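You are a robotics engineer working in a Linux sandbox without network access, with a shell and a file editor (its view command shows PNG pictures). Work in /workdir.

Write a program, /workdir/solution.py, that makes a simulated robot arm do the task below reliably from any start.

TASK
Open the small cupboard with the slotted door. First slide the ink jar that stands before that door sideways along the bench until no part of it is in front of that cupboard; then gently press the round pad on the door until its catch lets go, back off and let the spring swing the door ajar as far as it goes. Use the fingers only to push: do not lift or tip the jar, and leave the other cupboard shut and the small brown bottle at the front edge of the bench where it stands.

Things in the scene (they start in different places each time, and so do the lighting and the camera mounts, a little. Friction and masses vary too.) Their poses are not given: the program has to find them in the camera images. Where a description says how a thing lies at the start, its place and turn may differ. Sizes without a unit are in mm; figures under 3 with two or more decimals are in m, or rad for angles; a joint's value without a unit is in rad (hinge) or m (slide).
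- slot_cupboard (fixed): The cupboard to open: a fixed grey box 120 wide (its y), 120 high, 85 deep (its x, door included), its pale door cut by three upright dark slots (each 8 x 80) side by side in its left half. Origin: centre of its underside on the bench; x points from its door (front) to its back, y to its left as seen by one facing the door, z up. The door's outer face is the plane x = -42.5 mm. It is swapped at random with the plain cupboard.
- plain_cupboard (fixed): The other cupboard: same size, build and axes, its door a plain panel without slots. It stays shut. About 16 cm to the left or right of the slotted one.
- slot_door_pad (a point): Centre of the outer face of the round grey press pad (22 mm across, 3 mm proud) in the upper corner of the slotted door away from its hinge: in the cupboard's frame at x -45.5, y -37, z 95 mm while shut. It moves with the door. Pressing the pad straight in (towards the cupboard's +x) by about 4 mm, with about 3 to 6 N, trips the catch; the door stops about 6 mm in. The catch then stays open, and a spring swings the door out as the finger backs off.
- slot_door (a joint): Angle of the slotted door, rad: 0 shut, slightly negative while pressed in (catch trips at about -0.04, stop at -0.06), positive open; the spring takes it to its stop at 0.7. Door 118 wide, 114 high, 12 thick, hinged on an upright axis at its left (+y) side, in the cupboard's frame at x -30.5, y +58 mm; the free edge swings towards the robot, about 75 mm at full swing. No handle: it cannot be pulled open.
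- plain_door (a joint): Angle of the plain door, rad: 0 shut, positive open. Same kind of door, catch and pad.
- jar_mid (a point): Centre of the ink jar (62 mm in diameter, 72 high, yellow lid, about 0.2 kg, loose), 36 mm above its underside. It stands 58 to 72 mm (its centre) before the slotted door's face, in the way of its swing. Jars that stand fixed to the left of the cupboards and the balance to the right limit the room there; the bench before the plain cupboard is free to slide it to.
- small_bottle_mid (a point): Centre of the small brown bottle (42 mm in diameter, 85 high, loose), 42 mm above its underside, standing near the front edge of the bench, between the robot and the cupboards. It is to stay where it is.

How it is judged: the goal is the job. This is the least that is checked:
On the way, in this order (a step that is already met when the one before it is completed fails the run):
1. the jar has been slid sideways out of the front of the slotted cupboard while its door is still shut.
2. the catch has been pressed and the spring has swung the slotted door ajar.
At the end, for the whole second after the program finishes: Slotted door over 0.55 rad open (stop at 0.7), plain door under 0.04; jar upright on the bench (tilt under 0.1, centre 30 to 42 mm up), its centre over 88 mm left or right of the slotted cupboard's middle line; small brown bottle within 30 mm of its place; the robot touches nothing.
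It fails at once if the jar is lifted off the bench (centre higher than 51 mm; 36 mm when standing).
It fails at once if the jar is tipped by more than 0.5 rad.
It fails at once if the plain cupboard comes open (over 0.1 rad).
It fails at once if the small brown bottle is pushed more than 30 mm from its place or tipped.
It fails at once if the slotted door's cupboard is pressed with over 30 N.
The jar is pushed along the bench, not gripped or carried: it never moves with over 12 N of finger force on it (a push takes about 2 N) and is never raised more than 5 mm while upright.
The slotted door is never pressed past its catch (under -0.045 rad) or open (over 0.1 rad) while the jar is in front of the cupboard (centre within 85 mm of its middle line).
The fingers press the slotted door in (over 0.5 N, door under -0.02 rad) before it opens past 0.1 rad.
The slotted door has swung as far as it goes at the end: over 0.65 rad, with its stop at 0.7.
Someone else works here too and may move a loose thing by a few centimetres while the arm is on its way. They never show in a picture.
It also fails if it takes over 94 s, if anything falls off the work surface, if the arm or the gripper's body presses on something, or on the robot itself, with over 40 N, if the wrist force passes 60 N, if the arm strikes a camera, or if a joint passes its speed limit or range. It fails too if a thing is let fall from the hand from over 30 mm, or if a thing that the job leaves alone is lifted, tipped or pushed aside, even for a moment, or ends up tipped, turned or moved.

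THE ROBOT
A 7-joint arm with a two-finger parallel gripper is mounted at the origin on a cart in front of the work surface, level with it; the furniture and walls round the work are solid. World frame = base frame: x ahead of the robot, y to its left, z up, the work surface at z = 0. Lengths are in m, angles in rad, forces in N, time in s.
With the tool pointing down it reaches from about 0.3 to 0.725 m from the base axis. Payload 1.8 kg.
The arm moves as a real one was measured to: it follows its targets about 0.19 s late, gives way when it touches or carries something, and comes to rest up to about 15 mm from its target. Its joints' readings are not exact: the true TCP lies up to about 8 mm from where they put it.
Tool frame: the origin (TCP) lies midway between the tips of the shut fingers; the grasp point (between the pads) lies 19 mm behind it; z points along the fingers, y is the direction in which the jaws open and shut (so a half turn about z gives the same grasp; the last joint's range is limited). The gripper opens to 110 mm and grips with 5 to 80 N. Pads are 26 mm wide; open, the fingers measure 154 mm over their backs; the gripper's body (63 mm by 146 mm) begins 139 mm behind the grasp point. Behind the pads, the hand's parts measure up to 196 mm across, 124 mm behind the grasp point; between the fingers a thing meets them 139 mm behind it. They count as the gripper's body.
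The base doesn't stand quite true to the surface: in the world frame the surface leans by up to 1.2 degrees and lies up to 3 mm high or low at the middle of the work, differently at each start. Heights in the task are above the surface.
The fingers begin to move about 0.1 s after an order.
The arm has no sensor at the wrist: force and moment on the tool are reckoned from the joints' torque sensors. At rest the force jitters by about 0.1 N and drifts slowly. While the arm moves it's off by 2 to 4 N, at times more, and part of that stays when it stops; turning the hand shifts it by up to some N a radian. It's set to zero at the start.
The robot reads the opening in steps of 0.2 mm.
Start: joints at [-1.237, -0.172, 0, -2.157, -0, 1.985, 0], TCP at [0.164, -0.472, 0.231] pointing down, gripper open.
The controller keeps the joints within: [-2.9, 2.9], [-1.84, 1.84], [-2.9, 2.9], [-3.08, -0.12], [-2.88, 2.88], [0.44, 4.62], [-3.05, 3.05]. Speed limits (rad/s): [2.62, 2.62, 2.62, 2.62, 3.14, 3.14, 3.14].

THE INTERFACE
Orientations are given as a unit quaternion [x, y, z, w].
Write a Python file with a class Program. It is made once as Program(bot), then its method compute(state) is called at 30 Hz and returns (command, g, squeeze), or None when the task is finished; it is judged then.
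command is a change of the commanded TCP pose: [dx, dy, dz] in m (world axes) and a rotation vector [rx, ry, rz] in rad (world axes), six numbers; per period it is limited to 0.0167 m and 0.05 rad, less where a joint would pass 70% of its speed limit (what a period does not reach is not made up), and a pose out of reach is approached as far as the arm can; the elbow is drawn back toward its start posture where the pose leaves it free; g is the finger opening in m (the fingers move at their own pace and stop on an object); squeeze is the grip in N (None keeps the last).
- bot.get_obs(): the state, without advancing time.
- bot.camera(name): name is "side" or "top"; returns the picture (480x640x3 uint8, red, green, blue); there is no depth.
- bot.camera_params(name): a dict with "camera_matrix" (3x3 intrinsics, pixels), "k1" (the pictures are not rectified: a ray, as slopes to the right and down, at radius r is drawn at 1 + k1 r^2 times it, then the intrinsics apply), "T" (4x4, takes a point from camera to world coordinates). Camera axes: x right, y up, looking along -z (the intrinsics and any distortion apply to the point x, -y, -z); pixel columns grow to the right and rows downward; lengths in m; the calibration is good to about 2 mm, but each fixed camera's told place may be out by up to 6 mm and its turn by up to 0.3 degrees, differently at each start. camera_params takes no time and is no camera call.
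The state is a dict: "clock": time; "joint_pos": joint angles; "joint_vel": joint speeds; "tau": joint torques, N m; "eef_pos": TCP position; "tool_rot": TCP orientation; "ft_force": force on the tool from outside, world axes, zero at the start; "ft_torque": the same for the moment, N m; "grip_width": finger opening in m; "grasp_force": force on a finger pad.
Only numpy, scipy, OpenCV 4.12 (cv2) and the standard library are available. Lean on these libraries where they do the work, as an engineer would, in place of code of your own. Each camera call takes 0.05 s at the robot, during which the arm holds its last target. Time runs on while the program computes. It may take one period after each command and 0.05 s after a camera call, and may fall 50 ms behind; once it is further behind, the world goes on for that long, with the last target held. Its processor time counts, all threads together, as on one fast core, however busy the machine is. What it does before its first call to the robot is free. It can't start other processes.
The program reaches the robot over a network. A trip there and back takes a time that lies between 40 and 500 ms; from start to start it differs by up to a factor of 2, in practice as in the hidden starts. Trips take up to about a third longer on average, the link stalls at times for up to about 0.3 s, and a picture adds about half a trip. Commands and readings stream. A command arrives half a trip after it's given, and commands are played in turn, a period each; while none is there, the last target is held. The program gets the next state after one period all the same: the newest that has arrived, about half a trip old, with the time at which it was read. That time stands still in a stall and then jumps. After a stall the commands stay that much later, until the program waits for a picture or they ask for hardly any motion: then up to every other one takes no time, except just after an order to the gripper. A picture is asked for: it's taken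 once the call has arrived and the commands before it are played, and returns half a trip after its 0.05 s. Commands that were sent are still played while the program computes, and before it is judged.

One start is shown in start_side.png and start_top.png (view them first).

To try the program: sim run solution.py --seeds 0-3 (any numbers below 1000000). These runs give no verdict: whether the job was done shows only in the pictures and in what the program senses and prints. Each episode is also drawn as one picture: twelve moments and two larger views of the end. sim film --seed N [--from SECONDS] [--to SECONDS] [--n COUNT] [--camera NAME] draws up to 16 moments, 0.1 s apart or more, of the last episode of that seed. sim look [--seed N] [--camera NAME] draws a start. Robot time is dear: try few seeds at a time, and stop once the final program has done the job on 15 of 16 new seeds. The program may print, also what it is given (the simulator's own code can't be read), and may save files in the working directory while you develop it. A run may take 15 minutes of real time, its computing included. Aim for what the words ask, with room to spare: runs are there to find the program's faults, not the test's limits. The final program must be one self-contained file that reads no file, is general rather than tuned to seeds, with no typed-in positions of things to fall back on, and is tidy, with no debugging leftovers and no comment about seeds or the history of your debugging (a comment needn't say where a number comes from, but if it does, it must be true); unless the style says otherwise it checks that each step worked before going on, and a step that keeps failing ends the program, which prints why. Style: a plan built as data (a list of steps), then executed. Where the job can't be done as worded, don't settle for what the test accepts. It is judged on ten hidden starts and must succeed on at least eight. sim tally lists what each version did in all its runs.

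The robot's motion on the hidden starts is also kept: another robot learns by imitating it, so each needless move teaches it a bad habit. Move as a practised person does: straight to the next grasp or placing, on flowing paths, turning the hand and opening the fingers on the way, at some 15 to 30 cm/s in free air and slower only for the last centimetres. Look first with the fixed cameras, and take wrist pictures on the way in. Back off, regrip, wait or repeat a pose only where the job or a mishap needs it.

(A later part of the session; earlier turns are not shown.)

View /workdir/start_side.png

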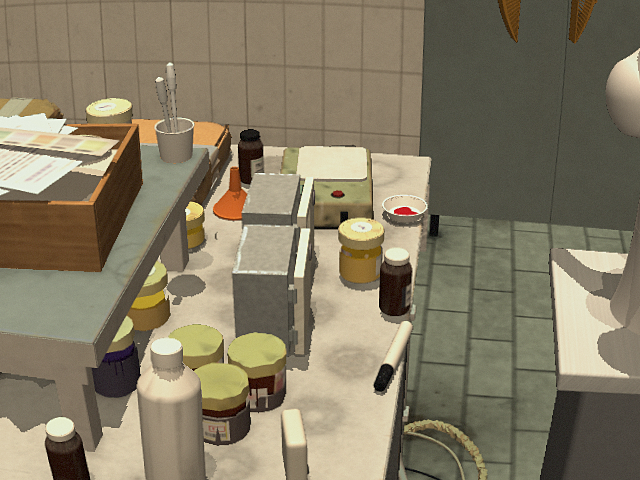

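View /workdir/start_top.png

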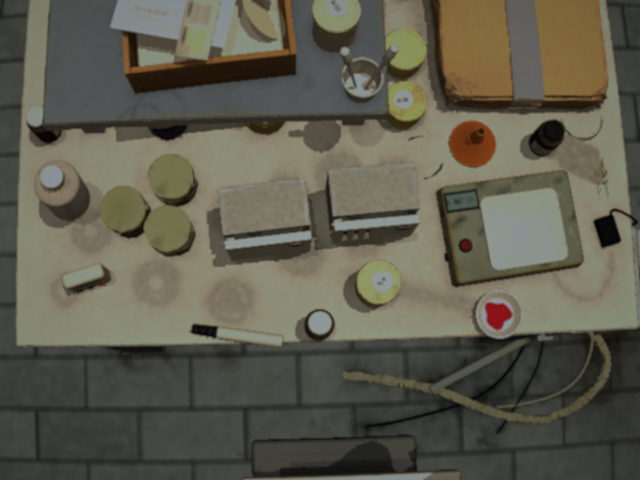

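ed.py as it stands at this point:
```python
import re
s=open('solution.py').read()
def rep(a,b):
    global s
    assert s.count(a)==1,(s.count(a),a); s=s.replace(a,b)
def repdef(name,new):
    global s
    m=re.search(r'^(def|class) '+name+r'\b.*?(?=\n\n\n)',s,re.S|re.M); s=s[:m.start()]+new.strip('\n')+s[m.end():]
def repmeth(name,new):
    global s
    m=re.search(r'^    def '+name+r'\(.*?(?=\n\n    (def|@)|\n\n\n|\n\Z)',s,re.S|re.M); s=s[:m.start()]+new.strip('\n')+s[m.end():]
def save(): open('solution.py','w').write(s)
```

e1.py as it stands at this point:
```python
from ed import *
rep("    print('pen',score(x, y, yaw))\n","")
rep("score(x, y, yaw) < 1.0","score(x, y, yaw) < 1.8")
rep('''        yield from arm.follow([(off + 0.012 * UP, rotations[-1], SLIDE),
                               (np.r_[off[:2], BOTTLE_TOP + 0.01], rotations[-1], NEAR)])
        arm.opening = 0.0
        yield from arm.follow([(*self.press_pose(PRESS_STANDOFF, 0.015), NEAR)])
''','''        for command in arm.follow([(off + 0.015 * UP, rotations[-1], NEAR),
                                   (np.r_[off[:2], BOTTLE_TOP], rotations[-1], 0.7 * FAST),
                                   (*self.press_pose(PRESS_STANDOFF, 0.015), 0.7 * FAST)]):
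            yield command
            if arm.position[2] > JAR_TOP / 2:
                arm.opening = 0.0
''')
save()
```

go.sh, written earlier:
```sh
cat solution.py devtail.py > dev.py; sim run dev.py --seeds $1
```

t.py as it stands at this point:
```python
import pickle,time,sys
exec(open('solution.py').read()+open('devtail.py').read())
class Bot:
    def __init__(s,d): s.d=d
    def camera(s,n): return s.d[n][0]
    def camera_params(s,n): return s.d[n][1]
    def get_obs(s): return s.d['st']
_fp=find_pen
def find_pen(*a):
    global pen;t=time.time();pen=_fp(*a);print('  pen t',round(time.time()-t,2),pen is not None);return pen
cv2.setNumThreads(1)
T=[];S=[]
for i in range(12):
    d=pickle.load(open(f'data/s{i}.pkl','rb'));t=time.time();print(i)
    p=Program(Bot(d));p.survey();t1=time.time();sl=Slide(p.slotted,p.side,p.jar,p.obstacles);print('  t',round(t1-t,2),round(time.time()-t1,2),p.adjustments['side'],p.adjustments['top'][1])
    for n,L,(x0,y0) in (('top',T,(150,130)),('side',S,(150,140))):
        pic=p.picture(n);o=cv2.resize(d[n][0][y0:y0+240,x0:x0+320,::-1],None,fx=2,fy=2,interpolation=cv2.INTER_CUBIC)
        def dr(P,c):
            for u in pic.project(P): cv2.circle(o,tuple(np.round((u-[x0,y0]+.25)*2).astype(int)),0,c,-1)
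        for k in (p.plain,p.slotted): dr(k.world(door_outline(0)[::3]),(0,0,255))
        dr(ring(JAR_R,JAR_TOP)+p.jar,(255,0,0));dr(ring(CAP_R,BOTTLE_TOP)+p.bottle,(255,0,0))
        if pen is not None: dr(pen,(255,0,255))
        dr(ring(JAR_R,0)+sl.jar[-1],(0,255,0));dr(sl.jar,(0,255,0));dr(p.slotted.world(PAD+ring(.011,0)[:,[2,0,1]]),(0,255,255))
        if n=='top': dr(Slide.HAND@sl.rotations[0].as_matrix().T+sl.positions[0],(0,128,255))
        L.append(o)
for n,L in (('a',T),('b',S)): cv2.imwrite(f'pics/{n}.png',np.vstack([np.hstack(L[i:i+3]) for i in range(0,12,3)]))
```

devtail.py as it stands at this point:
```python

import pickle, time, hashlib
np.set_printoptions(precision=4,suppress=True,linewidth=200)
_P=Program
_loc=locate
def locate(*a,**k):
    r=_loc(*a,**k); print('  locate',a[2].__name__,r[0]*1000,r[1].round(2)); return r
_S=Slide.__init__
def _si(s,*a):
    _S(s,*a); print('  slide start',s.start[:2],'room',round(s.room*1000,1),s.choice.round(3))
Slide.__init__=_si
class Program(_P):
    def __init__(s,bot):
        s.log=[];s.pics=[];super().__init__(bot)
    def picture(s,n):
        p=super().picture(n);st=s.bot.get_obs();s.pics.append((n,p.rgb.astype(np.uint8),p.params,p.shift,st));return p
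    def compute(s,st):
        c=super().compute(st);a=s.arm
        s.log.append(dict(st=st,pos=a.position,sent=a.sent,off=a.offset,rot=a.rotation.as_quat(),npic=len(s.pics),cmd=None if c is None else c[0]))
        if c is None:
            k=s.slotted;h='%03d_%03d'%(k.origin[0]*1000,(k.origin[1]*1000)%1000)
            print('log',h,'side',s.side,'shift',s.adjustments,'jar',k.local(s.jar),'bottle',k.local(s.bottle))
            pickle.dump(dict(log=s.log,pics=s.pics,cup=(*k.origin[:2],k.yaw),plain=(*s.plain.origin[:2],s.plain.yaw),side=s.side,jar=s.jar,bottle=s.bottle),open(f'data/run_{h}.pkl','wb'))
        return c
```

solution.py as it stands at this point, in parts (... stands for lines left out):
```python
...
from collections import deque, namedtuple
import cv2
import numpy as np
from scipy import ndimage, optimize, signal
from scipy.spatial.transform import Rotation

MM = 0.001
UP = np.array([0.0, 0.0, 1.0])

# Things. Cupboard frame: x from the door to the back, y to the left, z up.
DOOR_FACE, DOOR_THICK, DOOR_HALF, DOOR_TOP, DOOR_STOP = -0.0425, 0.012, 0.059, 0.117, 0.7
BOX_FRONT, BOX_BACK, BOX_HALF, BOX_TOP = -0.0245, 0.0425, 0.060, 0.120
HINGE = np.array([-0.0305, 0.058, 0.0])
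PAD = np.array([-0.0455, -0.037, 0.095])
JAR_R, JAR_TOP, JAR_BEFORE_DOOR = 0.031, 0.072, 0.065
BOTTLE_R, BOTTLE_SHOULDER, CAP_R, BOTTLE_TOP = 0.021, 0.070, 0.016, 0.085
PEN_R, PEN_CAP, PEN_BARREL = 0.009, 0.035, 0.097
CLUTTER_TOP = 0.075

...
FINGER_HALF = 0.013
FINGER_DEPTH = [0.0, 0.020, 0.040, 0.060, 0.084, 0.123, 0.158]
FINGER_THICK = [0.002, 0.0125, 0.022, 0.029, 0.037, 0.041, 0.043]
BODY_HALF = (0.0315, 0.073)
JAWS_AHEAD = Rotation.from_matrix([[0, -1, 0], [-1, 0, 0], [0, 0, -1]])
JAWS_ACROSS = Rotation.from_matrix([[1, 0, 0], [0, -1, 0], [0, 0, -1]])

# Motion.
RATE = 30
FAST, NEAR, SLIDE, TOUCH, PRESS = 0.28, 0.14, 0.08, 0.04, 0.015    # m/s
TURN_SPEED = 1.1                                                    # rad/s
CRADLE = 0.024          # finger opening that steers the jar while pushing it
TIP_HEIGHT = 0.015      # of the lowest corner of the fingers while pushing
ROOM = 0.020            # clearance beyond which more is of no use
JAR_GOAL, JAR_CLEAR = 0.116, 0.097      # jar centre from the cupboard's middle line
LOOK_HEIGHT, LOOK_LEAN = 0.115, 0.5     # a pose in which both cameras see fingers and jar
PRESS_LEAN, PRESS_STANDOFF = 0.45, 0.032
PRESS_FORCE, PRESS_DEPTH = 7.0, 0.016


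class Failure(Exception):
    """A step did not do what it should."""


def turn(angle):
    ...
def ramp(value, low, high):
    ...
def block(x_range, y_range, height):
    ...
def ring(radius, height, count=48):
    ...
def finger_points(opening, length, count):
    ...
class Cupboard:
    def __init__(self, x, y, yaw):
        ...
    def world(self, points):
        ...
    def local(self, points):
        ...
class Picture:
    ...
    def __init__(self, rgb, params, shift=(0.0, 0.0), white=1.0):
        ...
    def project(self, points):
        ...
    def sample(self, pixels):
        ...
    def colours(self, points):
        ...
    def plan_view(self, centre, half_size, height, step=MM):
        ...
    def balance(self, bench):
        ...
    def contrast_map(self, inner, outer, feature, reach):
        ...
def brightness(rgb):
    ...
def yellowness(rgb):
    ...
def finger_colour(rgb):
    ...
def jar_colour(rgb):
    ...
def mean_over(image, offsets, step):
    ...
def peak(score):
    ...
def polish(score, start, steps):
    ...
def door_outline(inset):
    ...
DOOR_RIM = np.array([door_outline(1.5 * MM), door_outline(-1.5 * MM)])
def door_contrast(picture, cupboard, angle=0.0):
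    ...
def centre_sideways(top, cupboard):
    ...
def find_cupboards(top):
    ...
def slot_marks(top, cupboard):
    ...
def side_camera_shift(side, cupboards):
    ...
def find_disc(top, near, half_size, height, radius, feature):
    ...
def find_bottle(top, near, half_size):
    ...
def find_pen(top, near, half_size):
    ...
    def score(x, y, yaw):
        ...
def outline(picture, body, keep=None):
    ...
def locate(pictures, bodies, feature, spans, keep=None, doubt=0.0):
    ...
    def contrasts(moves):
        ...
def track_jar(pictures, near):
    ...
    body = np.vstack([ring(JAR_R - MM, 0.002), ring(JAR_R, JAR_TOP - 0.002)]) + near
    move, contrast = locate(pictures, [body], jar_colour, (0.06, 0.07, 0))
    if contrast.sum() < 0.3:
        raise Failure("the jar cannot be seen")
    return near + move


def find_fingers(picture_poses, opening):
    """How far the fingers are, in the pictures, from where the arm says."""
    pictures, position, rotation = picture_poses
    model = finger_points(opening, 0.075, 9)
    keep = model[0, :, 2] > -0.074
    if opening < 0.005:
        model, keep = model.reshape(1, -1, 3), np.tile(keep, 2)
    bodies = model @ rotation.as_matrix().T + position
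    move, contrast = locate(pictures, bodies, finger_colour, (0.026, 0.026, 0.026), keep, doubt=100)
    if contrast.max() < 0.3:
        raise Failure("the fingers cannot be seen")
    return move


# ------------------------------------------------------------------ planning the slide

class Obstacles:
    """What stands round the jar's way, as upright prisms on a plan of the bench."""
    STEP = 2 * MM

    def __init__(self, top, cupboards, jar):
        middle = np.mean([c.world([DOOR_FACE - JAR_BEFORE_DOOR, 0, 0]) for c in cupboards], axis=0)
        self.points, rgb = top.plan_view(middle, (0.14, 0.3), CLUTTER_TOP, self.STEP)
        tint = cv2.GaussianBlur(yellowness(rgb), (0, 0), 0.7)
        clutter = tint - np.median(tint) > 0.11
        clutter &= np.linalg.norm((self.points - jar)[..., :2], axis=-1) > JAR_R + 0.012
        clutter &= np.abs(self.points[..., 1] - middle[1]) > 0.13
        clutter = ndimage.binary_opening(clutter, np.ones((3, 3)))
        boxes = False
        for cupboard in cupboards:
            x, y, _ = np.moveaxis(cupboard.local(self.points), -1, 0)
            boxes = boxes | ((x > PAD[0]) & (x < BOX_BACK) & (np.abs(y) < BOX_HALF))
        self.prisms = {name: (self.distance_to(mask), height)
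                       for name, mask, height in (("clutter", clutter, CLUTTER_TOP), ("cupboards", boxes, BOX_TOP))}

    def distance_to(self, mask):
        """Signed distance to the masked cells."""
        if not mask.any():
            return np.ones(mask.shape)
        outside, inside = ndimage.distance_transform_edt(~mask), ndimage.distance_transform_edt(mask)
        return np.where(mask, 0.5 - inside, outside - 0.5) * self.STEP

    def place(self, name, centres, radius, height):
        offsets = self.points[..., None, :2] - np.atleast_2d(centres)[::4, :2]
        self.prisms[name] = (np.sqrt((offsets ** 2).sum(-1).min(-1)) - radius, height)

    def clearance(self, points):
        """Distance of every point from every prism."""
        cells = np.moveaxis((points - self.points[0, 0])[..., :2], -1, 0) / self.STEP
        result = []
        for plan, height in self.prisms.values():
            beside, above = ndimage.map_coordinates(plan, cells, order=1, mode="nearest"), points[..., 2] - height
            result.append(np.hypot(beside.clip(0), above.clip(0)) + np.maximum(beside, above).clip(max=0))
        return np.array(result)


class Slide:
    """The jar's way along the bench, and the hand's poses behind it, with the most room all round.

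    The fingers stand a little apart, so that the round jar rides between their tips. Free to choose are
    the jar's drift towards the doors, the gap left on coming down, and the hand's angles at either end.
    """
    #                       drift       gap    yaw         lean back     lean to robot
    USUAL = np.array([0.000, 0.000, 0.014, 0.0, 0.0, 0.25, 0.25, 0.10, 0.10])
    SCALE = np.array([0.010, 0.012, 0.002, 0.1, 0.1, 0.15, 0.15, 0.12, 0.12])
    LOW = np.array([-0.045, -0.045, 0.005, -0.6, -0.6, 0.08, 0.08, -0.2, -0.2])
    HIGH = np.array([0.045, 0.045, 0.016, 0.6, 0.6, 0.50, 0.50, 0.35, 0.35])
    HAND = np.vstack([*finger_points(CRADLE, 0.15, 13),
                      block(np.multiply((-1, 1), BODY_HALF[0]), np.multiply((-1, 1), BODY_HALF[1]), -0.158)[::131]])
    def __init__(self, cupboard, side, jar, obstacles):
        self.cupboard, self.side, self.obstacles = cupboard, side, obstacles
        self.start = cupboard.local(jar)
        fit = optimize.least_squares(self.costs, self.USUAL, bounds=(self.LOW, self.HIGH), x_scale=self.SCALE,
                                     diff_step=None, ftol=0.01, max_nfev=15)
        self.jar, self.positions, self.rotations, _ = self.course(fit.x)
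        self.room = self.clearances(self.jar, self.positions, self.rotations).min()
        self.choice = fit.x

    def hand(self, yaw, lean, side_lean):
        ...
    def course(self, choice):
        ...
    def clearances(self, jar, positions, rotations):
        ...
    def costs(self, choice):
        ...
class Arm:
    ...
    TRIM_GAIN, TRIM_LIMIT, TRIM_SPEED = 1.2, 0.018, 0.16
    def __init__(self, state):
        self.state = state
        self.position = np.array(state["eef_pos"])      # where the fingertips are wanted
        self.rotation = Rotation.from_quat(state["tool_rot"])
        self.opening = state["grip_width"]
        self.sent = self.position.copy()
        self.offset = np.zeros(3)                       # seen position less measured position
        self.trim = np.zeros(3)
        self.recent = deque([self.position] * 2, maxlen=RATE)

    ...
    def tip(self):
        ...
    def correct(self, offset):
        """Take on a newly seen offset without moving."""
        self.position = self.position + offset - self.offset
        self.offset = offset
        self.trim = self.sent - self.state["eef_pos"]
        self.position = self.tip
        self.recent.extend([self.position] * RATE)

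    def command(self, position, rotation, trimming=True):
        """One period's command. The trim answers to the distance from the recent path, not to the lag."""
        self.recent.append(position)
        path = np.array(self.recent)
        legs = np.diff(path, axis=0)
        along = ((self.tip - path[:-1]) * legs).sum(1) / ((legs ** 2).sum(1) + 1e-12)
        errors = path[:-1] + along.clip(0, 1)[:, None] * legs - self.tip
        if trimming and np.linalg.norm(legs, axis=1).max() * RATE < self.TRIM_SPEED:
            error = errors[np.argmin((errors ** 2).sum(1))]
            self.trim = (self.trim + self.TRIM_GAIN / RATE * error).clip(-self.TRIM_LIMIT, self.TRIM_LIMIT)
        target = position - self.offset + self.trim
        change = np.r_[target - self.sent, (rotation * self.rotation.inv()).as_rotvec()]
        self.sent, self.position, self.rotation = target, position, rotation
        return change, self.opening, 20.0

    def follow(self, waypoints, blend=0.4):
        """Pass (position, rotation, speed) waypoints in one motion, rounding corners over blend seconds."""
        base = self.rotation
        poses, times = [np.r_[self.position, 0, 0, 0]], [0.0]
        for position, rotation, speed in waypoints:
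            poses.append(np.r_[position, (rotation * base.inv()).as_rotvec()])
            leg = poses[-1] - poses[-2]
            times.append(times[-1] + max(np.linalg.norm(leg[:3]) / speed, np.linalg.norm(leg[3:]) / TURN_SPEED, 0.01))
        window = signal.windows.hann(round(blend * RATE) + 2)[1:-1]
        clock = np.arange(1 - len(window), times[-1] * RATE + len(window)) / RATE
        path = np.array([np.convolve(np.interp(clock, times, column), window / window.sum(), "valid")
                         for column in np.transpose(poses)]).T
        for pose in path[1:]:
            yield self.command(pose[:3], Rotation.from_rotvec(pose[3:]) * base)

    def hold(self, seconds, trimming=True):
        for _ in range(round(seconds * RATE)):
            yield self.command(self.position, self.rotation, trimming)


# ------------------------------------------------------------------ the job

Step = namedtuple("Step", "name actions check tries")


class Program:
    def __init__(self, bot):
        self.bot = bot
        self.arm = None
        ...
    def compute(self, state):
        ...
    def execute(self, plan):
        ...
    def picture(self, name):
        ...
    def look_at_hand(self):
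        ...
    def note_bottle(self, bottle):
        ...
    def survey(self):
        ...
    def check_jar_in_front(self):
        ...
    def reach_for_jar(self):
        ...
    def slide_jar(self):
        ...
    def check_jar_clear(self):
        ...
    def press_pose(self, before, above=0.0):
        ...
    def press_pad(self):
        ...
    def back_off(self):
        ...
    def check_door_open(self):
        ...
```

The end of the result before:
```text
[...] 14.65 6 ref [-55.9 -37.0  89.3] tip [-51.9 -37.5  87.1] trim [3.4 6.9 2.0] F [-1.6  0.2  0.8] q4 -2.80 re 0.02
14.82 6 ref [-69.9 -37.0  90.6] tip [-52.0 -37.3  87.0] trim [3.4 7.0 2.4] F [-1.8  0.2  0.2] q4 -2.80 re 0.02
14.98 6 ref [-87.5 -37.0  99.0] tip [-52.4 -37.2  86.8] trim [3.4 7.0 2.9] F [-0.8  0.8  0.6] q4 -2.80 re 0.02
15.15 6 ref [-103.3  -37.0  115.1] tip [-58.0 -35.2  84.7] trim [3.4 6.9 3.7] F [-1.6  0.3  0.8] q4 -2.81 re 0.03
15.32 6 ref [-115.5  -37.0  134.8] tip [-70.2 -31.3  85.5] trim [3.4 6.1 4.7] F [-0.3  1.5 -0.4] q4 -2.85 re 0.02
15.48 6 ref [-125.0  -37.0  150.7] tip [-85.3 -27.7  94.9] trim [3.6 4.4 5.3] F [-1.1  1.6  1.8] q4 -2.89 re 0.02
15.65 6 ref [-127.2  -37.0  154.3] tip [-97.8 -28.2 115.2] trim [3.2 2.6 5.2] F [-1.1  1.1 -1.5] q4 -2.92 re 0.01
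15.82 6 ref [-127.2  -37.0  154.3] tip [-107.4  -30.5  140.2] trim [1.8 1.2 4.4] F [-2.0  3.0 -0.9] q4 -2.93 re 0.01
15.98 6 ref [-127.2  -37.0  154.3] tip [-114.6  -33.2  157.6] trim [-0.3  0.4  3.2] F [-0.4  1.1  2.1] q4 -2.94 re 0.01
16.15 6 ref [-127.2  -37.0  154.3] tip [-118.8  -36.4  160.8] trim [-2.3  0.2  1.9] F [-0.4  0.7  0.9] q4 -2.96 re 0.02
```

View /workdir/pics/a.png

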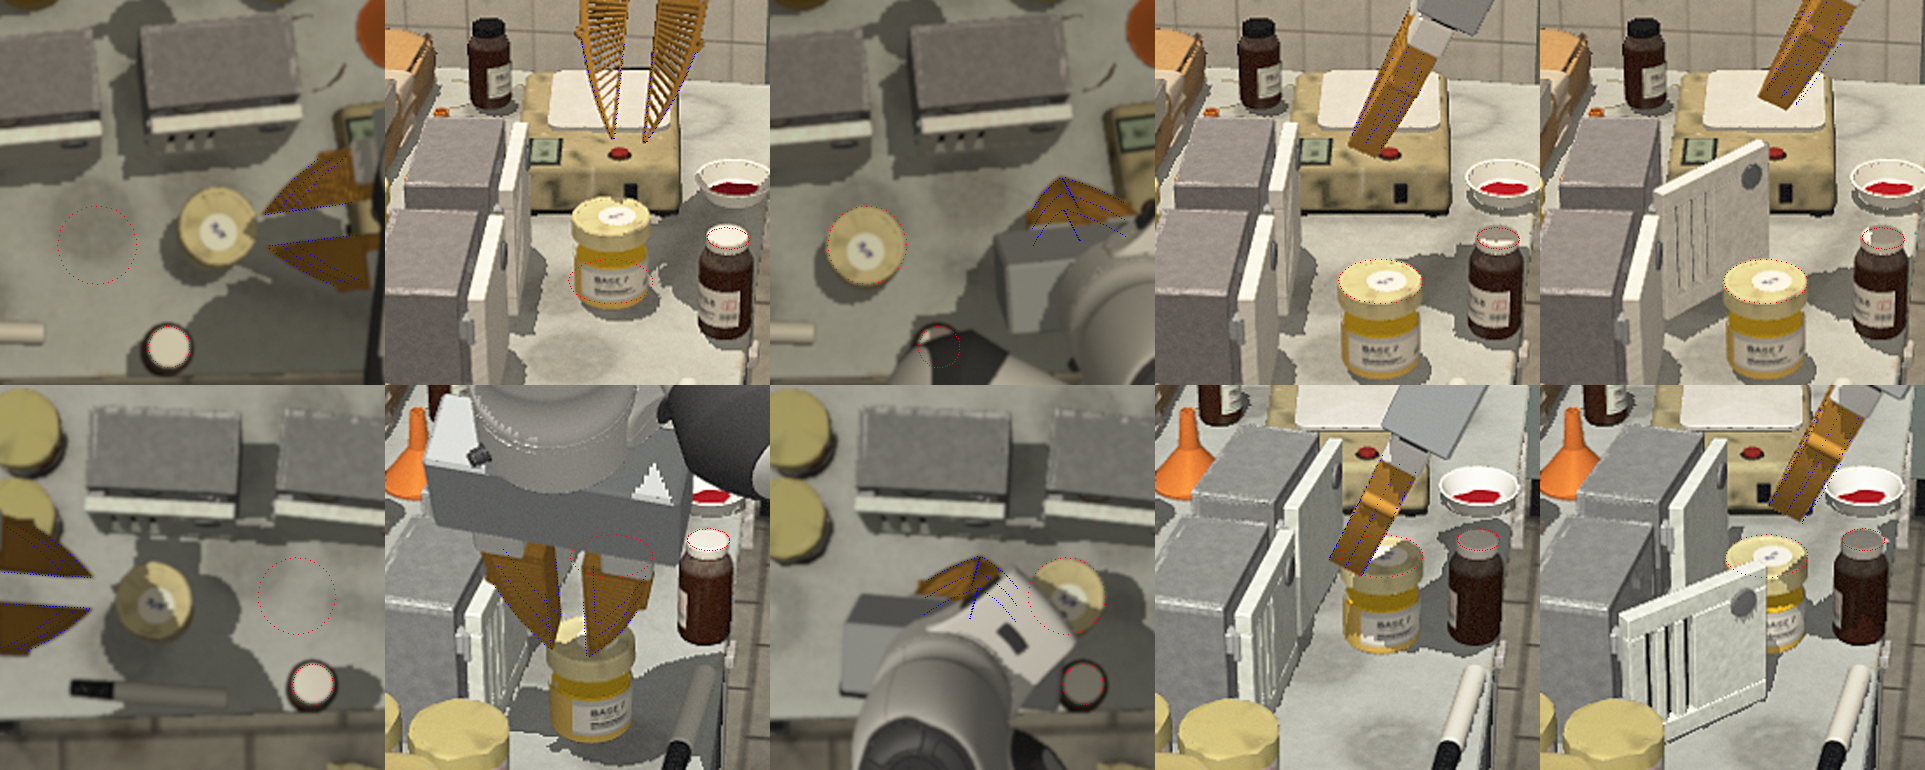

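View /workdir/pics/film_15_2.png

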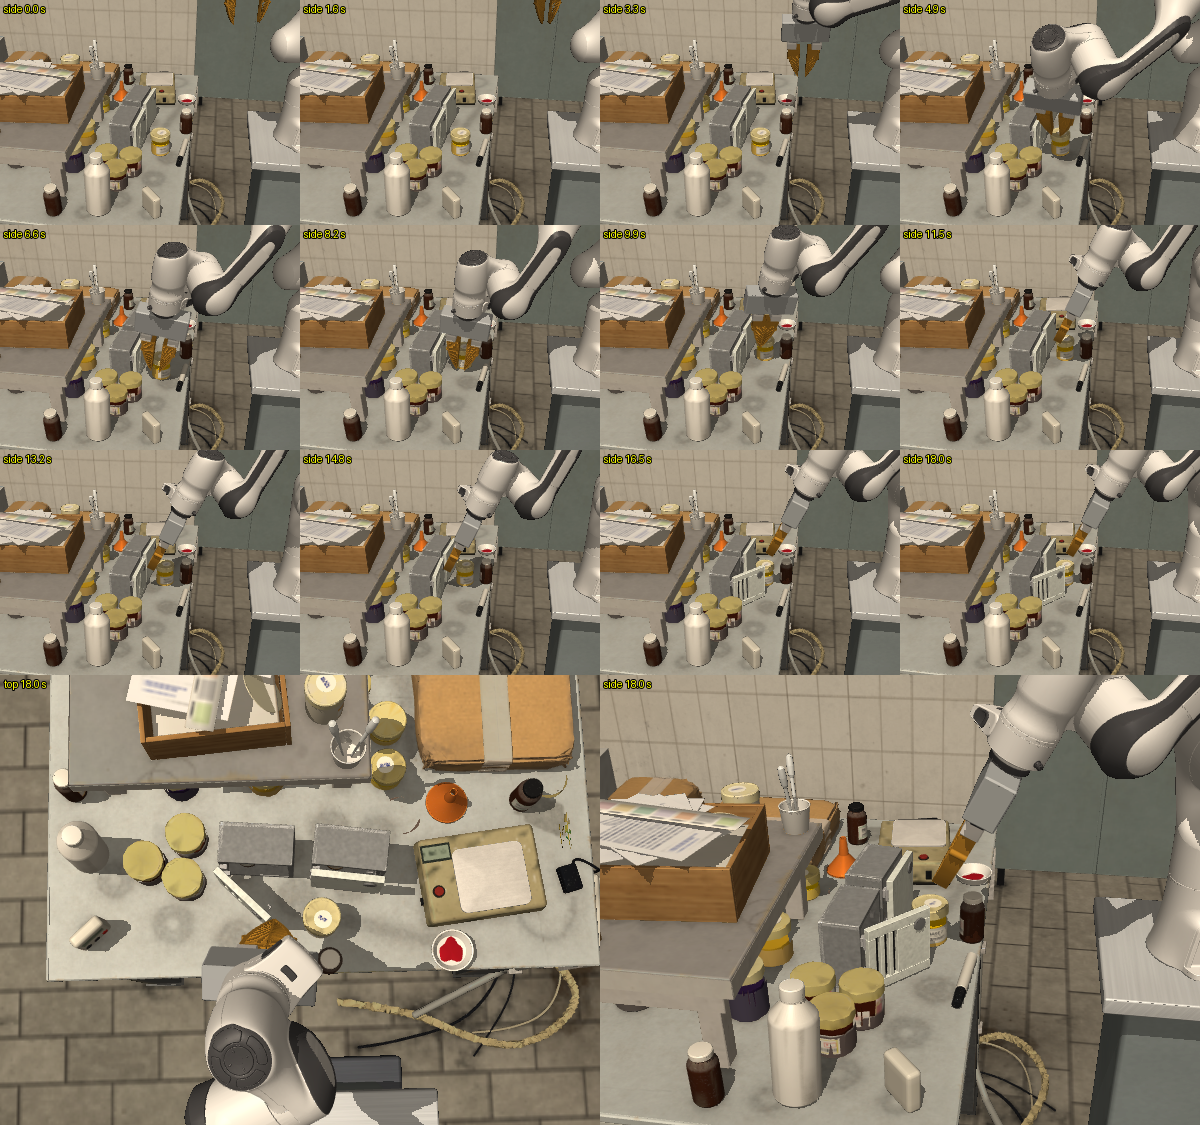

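```bash
cd /workdir; cat > e1.py <<'E'
from ed import *
import ed
rep('''FAST, NEAR, SLIDE, TOUCH, PRESS = 0.28, 0.14, 0.08, 0.04, 0.015    # m/s
TURN_SPEED = 1.1                                                    # rad/s
''','''FAST, BRISK, NEAR, SLIDE, TOUCH, PRESS = 0.28, 0.2, 0.13, 0.08, 0.04, 0.02     # m/s
TURN_SPEED, TILT_SPEED = 1.1, 0.45      # rad/s; tilting swings the whole forearm
''')
rep('''LOOK_HEIGHT, LOOK_LEAN = 0.115, 0.5     # a pose in which both cameras see fingers and jar
PRESS_LEAN, PRESS_STANDOFF = 0.45, 0.032
PRESS_FORCE, PRESS_DEPTH = 7.0, 0.016
''','''LOOK_HEIGHT = 0.11      # of the fingertips when they are looked at beside the jar
LOOK_LEAN = {1: 0.43, -1: 0.32}         # by push direction: takes the wrist out of the top camera's view
PRESS_LEAN, PRESS_STANDOFF = 0.45, 0.032
PRESS_FORCE = 5.5       # N; felt late, so that the peak is a few N more
PRESS_TRAVEL = 0.007    # the door cannot go in this far
ARM_GIVE = 0.0042       # m of target depth to allow for each N
ARM_DROOP = 0.4         # the tips sink by this share of what the arm gives
''')
rep('''        self.position = self.position + offset - self.offset
''','')
rep('''times.append(times[-1] + max(np.linalg.norm(leg[:3]) / speed, np.linalg.norm(leg[3:]) / TURN_SPEED, 0.01))''',
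'''times.append(times[-1] + max(np.linalg.norm(leg[:3]) / speed, np.linalg.norm(leg[3:5]) / TILT_SPEED,
                                         np.linalg.norm(leg[3:]) / TURN_SPEED, 0.01))''')
rep('''        self.choice = fit.x
''','''        self.start_angles = fit.x[3::2]
        self.choice = fit.x
''')
rep("diff_step=None, ","")
rep("0.0, 0.0, 0.25, 0.25, 0.10, 0.10]","0.0, 0.0, 0.28, 0.28, 0.10, 0.10]")
rep("0.000, 0.000, 0.014,","0.000, 0.000, 0.016,")
rep("0.045, 0.045, 0.016,","0.045, 0.045, 0.018,")
i=ed.s.index('Step = namedtuple')
ed.s=ed.s[:i]+'''Step = namedtuple("Step", "name actions check before_retry")
TRIES = 3


class Program:
    def __init__(self, bot):
        self.bot = bot
        self.arm = None
        self.adjustments = {}       # per camera: pixel shift and white balance
        self.press_force = PRESS_FORCE
        self.door_angle = 0.0
        self.commands = self.execute([
            Step("survey the bench", [self.survey], self.check_jar_in_front, []),
            Step("slide the jar aside", [self.reach_for_jar, self.slide_jar, self.leave_jar], self.check_jar_clear, []),
            Step("open the door", [self.press_pad, self.back_off], self.check_door_open, [self.return_to_pad]),
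        ])

    def compute(self, state):
        self.arm = self.arm or Arm(state)
        self.arm.state = state
        return next(self.commands, None)

    def execute(self, plan):
        for step in plan:
            for attempt in range(TRIES):
                try:
                    for action in (step.before_retry if attempt else []) + step.actions:
                        yield from action() or ()
                    step.check()
                    break
                except Failure as failure:
                    print(f"{step.name}, try {attempt + 1}: {failure}")
            else:
                print(f"Stopped: could not {step.name}.")
                return
        print("Done: the jar is aside and the door is open.")

    def picture(self, name):
        return Picture(self.bot.camera(name), self.bot.camera_params(name), *self.adjustments.get(name, ()))

    def look_at_hand(self):
        """Take both pictures, and find the fingers and the jar in them."""
        pictures = [self.picture("top"), self.picture("side")]
        self.arm.state = self.bot.get_obs()
        self.arm.correct(find_fingers(pictures, self.arm.state))
        self.jar = track_jar(pictures, self.jar)
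        return pictures

    def note_bottle(self, bottle):
        self.bottle = bottle
        self.obstacles.place("bottle", bottle, BOTTLE_R, BOTTLE_SHOULDER)
        self.obstacles.place("cap", bottle, CAP_R, BOTTLE_TOP)

    def survey(self):
        self.adjustments = {}
        top, side = self.picture("top"), self.picture("side")
        cupboards = self.plain, self.slotted = sorted(find_cupboards(top), key=lambda c: slot_marks(top, c))
        self.side = np.sign(self.slotted.local(self.plain.origin)[1])
        side.shift = side_camera_shift(side, cupboards)
        for name, picture in (("top", top), ("side", side)):
            picture.balance(np.mean([c.world([DOOR_FACE - JAR_BEFORE_DOOR, 0, 0]) for c in cupboards], axis=0))
            self.adjustments[name] = picture.shift, picture.white
        self.jar = track_jar([top, side], self.slotted.world([DOOR_FACE - JAR_BEFORE_DOOR, 0, 0]))
        self.obstacles = Obstacles(top, cupboards, self.jar)
        front = np.mean([c.world([-0.18, 0, 0]) for c in cupboards], axis=0)
        bottle = find_bottle(top, front, (0.08, 0.18))
        if bottle is None:
            raise Failure("the small bottle cannot be seen")
        self.note_bottle(bottle)
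        pen = find_pen(top, front, (0.09, 0.26))
        if pen is not None:
            self.obstacles.place("pen", pen, PEN_R, 2 * PEN_R)

    def check_jar_in_front(self):
        x, y, _ = self.slotted.local(self.jar)
        if x > DOOR_FACE - JAR_R + 0.005 or abs(y) > BOX_HALF + JAR_R:
            raise Failure("the jar was not found before the slotted door")

    def reach_for_jar(self):
        """Swing over to just above the jar's far side, and look again: things may have been moved."""
        arm = self.arm
        slide = Slide(self.slotted, self.side, self.jar, self.obstacles)
        yaw, lean, side_lean = slide.start_angles
        hover = np.r_[slide.positions[0, :2], LOOK_HEIGHT]
        rotation = slide.hand(yaw, max(lean, LOOK_LEAN[self.side]), side_lean)
        away = arm.position - hover
        over = hover + 0.2 * away * [1, 1, 0] + min(0.045, 0.2 * np.linalg.norm(away)) * UP
        partly = Rotation.from_rotvec(0.15 * (arm.rotation * rotation.inv()).as_rotvec()) * rotation
        arm.opening = CRADLE
        yield from arm.follow([(over, partly, FAST), (hover, rotation, BRISK)], blend=0.7)
        yield from arm.hold(0.15)
        top, _ = self.look_at_hand()
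        bottle = find_bottle(top, self.bottle, (0.05, 0.05))
        if bottle is not None:
            self.note_bottle(bottle)

    def slide_jar(self):
        """Come down beside the jar and push it along the bench."""
        slide = Slide(self.slotted, self.side, self.jar, self.obstacles)
        if slide.room < 0:
            raise Failure("there is no room to slide the jar")
        positions, rotations = slide.positions, slide.rotations
        speeds = [NEAR, TOUCH, 0.7 * SLIDE] + [SLIDE] * (len(positions) - 3)
        beside_lid = np.r_[positions[0, :2], JAR_TOP]
        yield from self.arm.follow([(beside_lid, rotations[0], NEAR), *zip(positions, rotations, speeds)])
        self.jar = slide.jar[-1]

    def leave_jar(self):
        """Rise clear of the jar, shutting and turning the fingers on the way to the pad, and look."""
        arm = self.arm
        off = arm.position - 0.012 * self.side * self.slotted.axes[:, 1]
        for command in arm.follow([(off + 0.015 * UP, arm.rotation, NEAR),
                                   (np.r_[off[:2], BOTTLE_TOP + 0.01], arm.rotation, BRISK),
                                   (*self.press_pose(PRESS_STANDOFF, 0.01), BRISK)]):
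            yield command
            if arm.position[2] > JAR_TOP / 2:
                arm.opening = 0.0
        yield from arm.hold(0.15)
        self.look_at_hand()

    def check_jar_clear(self):
        aside = abs(self.slotted.local(self.jar)[1])
        if aside < JAR_CLEAR:
            raise Failure(f"the jar is only {aside / MM:.0f} mm from the cupboard's middle line")

    def press_pose(self, before, above=0.0):
        """The pose that puts the leading corner of the shut fingertips this far before and above the pad."""
        rotation = Rotation.from_euler("yz", [-PRESS_LEAN, self.slotted.yaw]) * JAWS_ACROSS
        return self.slotted.world(PAD + [-before, 0, above]) - rotation.apply([FINGER_HALF, 0, 0]), rotation

    def press_pad(self):
        """Press until the door is right in or pushes back harder than its catch can."""
        arm, inward = self.arm, self.slotted.axes[:, 0]
        contact, _ = self.press_pose(0.0)
        give = ARM_GIVE * self.press_force
        forces, rest = deque(maxlen=8), 0.0
        for command in arm.follow([(*self.press_pose(0.018), SLIDE), (*self.press_pose(0.006), TOUCH),
                                   (*self.press_pose(-0.004), PRESS),
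                                   (*self.press_pose(-PRESS_TRAVEL - give, ARM_DROOP * give), PRESS)]):
            yield command
            forces.append(-arm.state["ft_force"] @ inward)
            depth = (arm.tip - contact) @ inward
            arm.trimming = (arm.position - contact) @ inward < 0.004
            if depth < -0.005:
                rest = np.mean(forces)
            elif depth > PRESS_TRAVEL or np.mean(list(forces)[-3:]) - rest > self.press_force:
                break
        yield from arm.hold(0.15)

    def back_off(self):
        """Draw back and up over the door's swing."""
        yield from self.arm.follow([(*self.press_pose(0.015), SLIDE), (*self.press_pose(0.04, 0.015), NEAR),
                                    (*self.press_pose(0.065, 0.06), NEAR)])
        yield from self.arm.hold(0.3)
        self.arm.trimming = True

    def check_door_open(self):
        """The door must stand at its stop; one that is ajar gets time to swing on."""
        angles = np.arange(0, DOOR_STOP + 0.1, 0.01)
        for _ in range(TRIES):
            side = self.picture("side")
            self.door_angle = angles[np.argmax([door_contrast(side, self.slotted, a) for a in angles])]
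            if not DOOR_AJAR < self.door_angle < DOOR_OPEN:
                break
        if self.door_angle < DOOR_OPEN:
            raise Failure(f"the door stands at {self.door_angle:.2f} rad")

    def return_to_pad(self):
        """Line up afresh for a firmer press."""
        if self.door_angle > DOOR_AJAR:
            raise Failure("the door is stuck ajar, and pressing it would not help")
        self.press_force += 3.0
        yield from self.arm.follow([(*self.press_pose(PRESS_STANDOFF, 0.01), NEAR)])
        yield from self.arm.hold(0.15)
        self.look_at_hand()
        self.check_jar_clear()
'''
rep('''def find_fingers(picture_poses, opening):''','''def find_fingers(pictures, state):''')
rep('''    pictures, position, rotation = picture_poses
''','''    opening = state["grip_width"]
''')
rep("bodies = model @ rotation.as_matrix().T + position",'''bodies = model @ Rotation.from_quat(state["tool_rot"]).as_matrix().T + state["eef_pos"]''')
rep("def command(self, position, rotation, trimming=True)","def command(self, position, rotation)")
rep("if trimming and","if self.trimming and")
rep("        self.trim = np.zeros(3)\n","        self.trim, self.trimming = np.zeros(3), True\n")
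rep("def hold(self, seconds, trimming=True)","def hold(self, seconds)")
rep("self.rotation, trimming)","self.rotation)")
rep('''HINGE = np''','''DOOR_AJAR, DOOR_OPEN = 0.1, 0.655
HINGE = np''')
save()
E
python3 e1.py
python3 - <<'E'
s=open('devtail.py').read()
s=s.replace("'shift',s.adjustments,","'door',s.door_angle,").replace("locate',a[2].__name__","loc',a[2].__name__[:3]")
s=s.replace("    def picture(s,n):","    def note_bottle(s,b):\n        print('  bottle',b[:2]);super().note_bottle(b)\n    def picture(s,n):")
open('devtail.py','w').write(s)
E
sh go.sh 3,5,10,6
```

```text
seed 3: ran (18.13 s, 0.51 s of it while the program computed)
  peaks (forces smoothed over 0.04 s; joint_speed as a share of its limit): {'wrist_N': 9.11, 'joint_speed': 0.35}
  printed:
      loc jar [-4.5 -4.5  0. ] [0.44 0.45]
      bottle [0.3633 0.0297]
      slide start [-0.1121 -0.0044] room 12.3 [-0.    -0.     0.012  0.059 -0.001  0.145  0.28   0.081  0.101]
      loc fin [1. 2. 4.] [0.84 0.67]
      loc jar [0. 0. 0.] [0.43 0.47]
      bottle [0.3633 0.0297]
      slide start [-0.1121 -0.0044] room 12.3 [-0.    -0.     0.012  0.059 -0.001  0.145  0.28   0.081  0.101]
      loc fin [-5.5 -4.  10. ] [0.97 0.82]
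      loc jar [-3.5 -8.5  0. ] [0.51 0.52]
    Done: the jar is aside and the door is open.
    log 572_949 side 1.0 door 0.74 jar [-0.116   0.1076  0.    ] bottle [-0.2079  0.0839  0.    ]
seed 5: ran (20.51 s, 0.49 s of it while the program computed)
  peaks (forces smoothed over 0.04 s; joint_speed as a share of its limit): {'wrist_N': 9.33, 'joint_speed': 0.27}
  printed:
      loc jar [8.5 8.5 0. ] [0.53 0.52]
      bottle [0.3679 0.0432]
      slide start [-0.0994  0.0089] room 11.7 [-0.     0.013  0.016 -0.115  0.048  0.221  0.5    0.201  0.35 ]
      loc fin [-0.5  5.5  5.5] [0.61 0.94]
      loc jar [0. 0. 0.] [0.54 0.55]
      bottle [0.3679 0.0432]
      slide start [-0.0994  0.0089] room 11.7 [-0.     0.013  0.016 -0.115  0.048  0.221  0.5    0.201  0.35 ]
      loc fin [-6.5  4.  10. ] [0.99 0.82]
      loc jar [ -2.5 -13.    0. ] [0.5  0.63]
    Done: the jar is aside and the door is open.
    log 532_962 side 1.0 door 0.73 jar [-0.0882  0.1029  0.    ] bottle [-0.1687  0.0729  0.    ]
seed 10: ran (18.45 s, 0.48 s of it while the program computed)
  peaks (forces smoothed over 0.04 s; joint_speed as a share of its limit): {'wrist_N': 8.33, 'joint_speed': 0.58}
  printed:
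      loc jar [ 7.5 16.   0. ] [0.49 0.29]
      bottle [0.3685 0.0421]
      slide start [-0.1013  0.0165] room 12.8 [-0.004 -0.004  0.009 -0.144  0.022  0.08   0.277  0.195  0.124]
      loc fin [-5.  8. -1.] [0.56 0.19]
      loc jar [0. 0. 0.] [0.48 0.23]
      bottle [0.3685 0.0421]
      slide start [-0.1013  0.0165] room 12.8 [-0.004 -0.004  0.009 -0.144  0.022  0.08   0.277  0.195  0.124]
      loc fin [-3.5 -0.   3. ] [0.52 0.04]
      loc jar [3. 7. 0.] [0.27 0.45]
    Done: the jar is aside and the door is open.
    log 584_117 side -1.0 door 0.67 jar [-0.1027 -0.1088  0.    ] bottle [-0.2098 -0.0926  0.    ]
seed 6: ran (28.03 s, 0.68 s of it while the program computed)
  peaks (forces smoothed over 0.04 s; joint_speed as a share of its limit): {'wrist_N': 7.7, 'joint_speed': 0.46}
  printed:
      loc jar [ -6.5 -23.5   0. ] [0.51 0.7 ]
      bottle [0.3706 0.0372]
      slide start [-0.1134 -0.0237] room 16.3 [ 0.     0.006  0.016  0.025 -0.019  0.28   0.421  0.1    0.103]
      loc fin [-3.   1.5 -1.5] [0.46 0.93]
      loc jar [0. 0. 0.] [0.56 0.59]
      bottle [0.3706 0.0372]
      slide start [-0.1134 -0.0237] room 16.3 [ 0.     0.006  0.016  0.025 -0.019  0.28   0.421  0.1    0.103]
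      loc fin [-1. -6. -2.] [0.4  0.92]
      loc jar [ 2.5 19.   0. ] [0.25 0.59]
    slide the jar aside, try 1: the jar is only 97 mm from the cupboard's middle line
      slide start [-0.1049 -0.0969] room 16.7 [ 0.     0.001  0.016  0.01  -0.004  0.289  0.425  0.118  0.128]
      loc fin [-3.   3.   0.5] [0.37 0.96]
      loc jar [0. 0. 0.] [0.56 0.61]
      bottle [0.3706 0.0372]
      slide start [-0.1049 -0.0969] room 16.7 [ 0.     0.001  0.016  0.01  -0.004  0.289  0.425  0.118  0.128]
      loc fin [-0.5 -5.5 -1.5] [0.4  0.96]
      loc jar [1.5 7.5 0. ] [0.29 0.58]
    Done: the jar is aside and the door is open.
    log 553_116 side -1.0 door 0.6900000000000001 jar [-0.1027 -0.1094  0.    ] bottle [-0.1806 -0.0844  0.    ]
seed 3 drawn, picture: /workdir/pics/film_19_3.png
seed 5 drawn, picture: /workdir/pics/film_19_5.png
seed 6 drawn, picture: /workdir/pics/film_19_6.png
seed 10 drawn, picture: /workdir/pics/film_19_10.png
4 run
```

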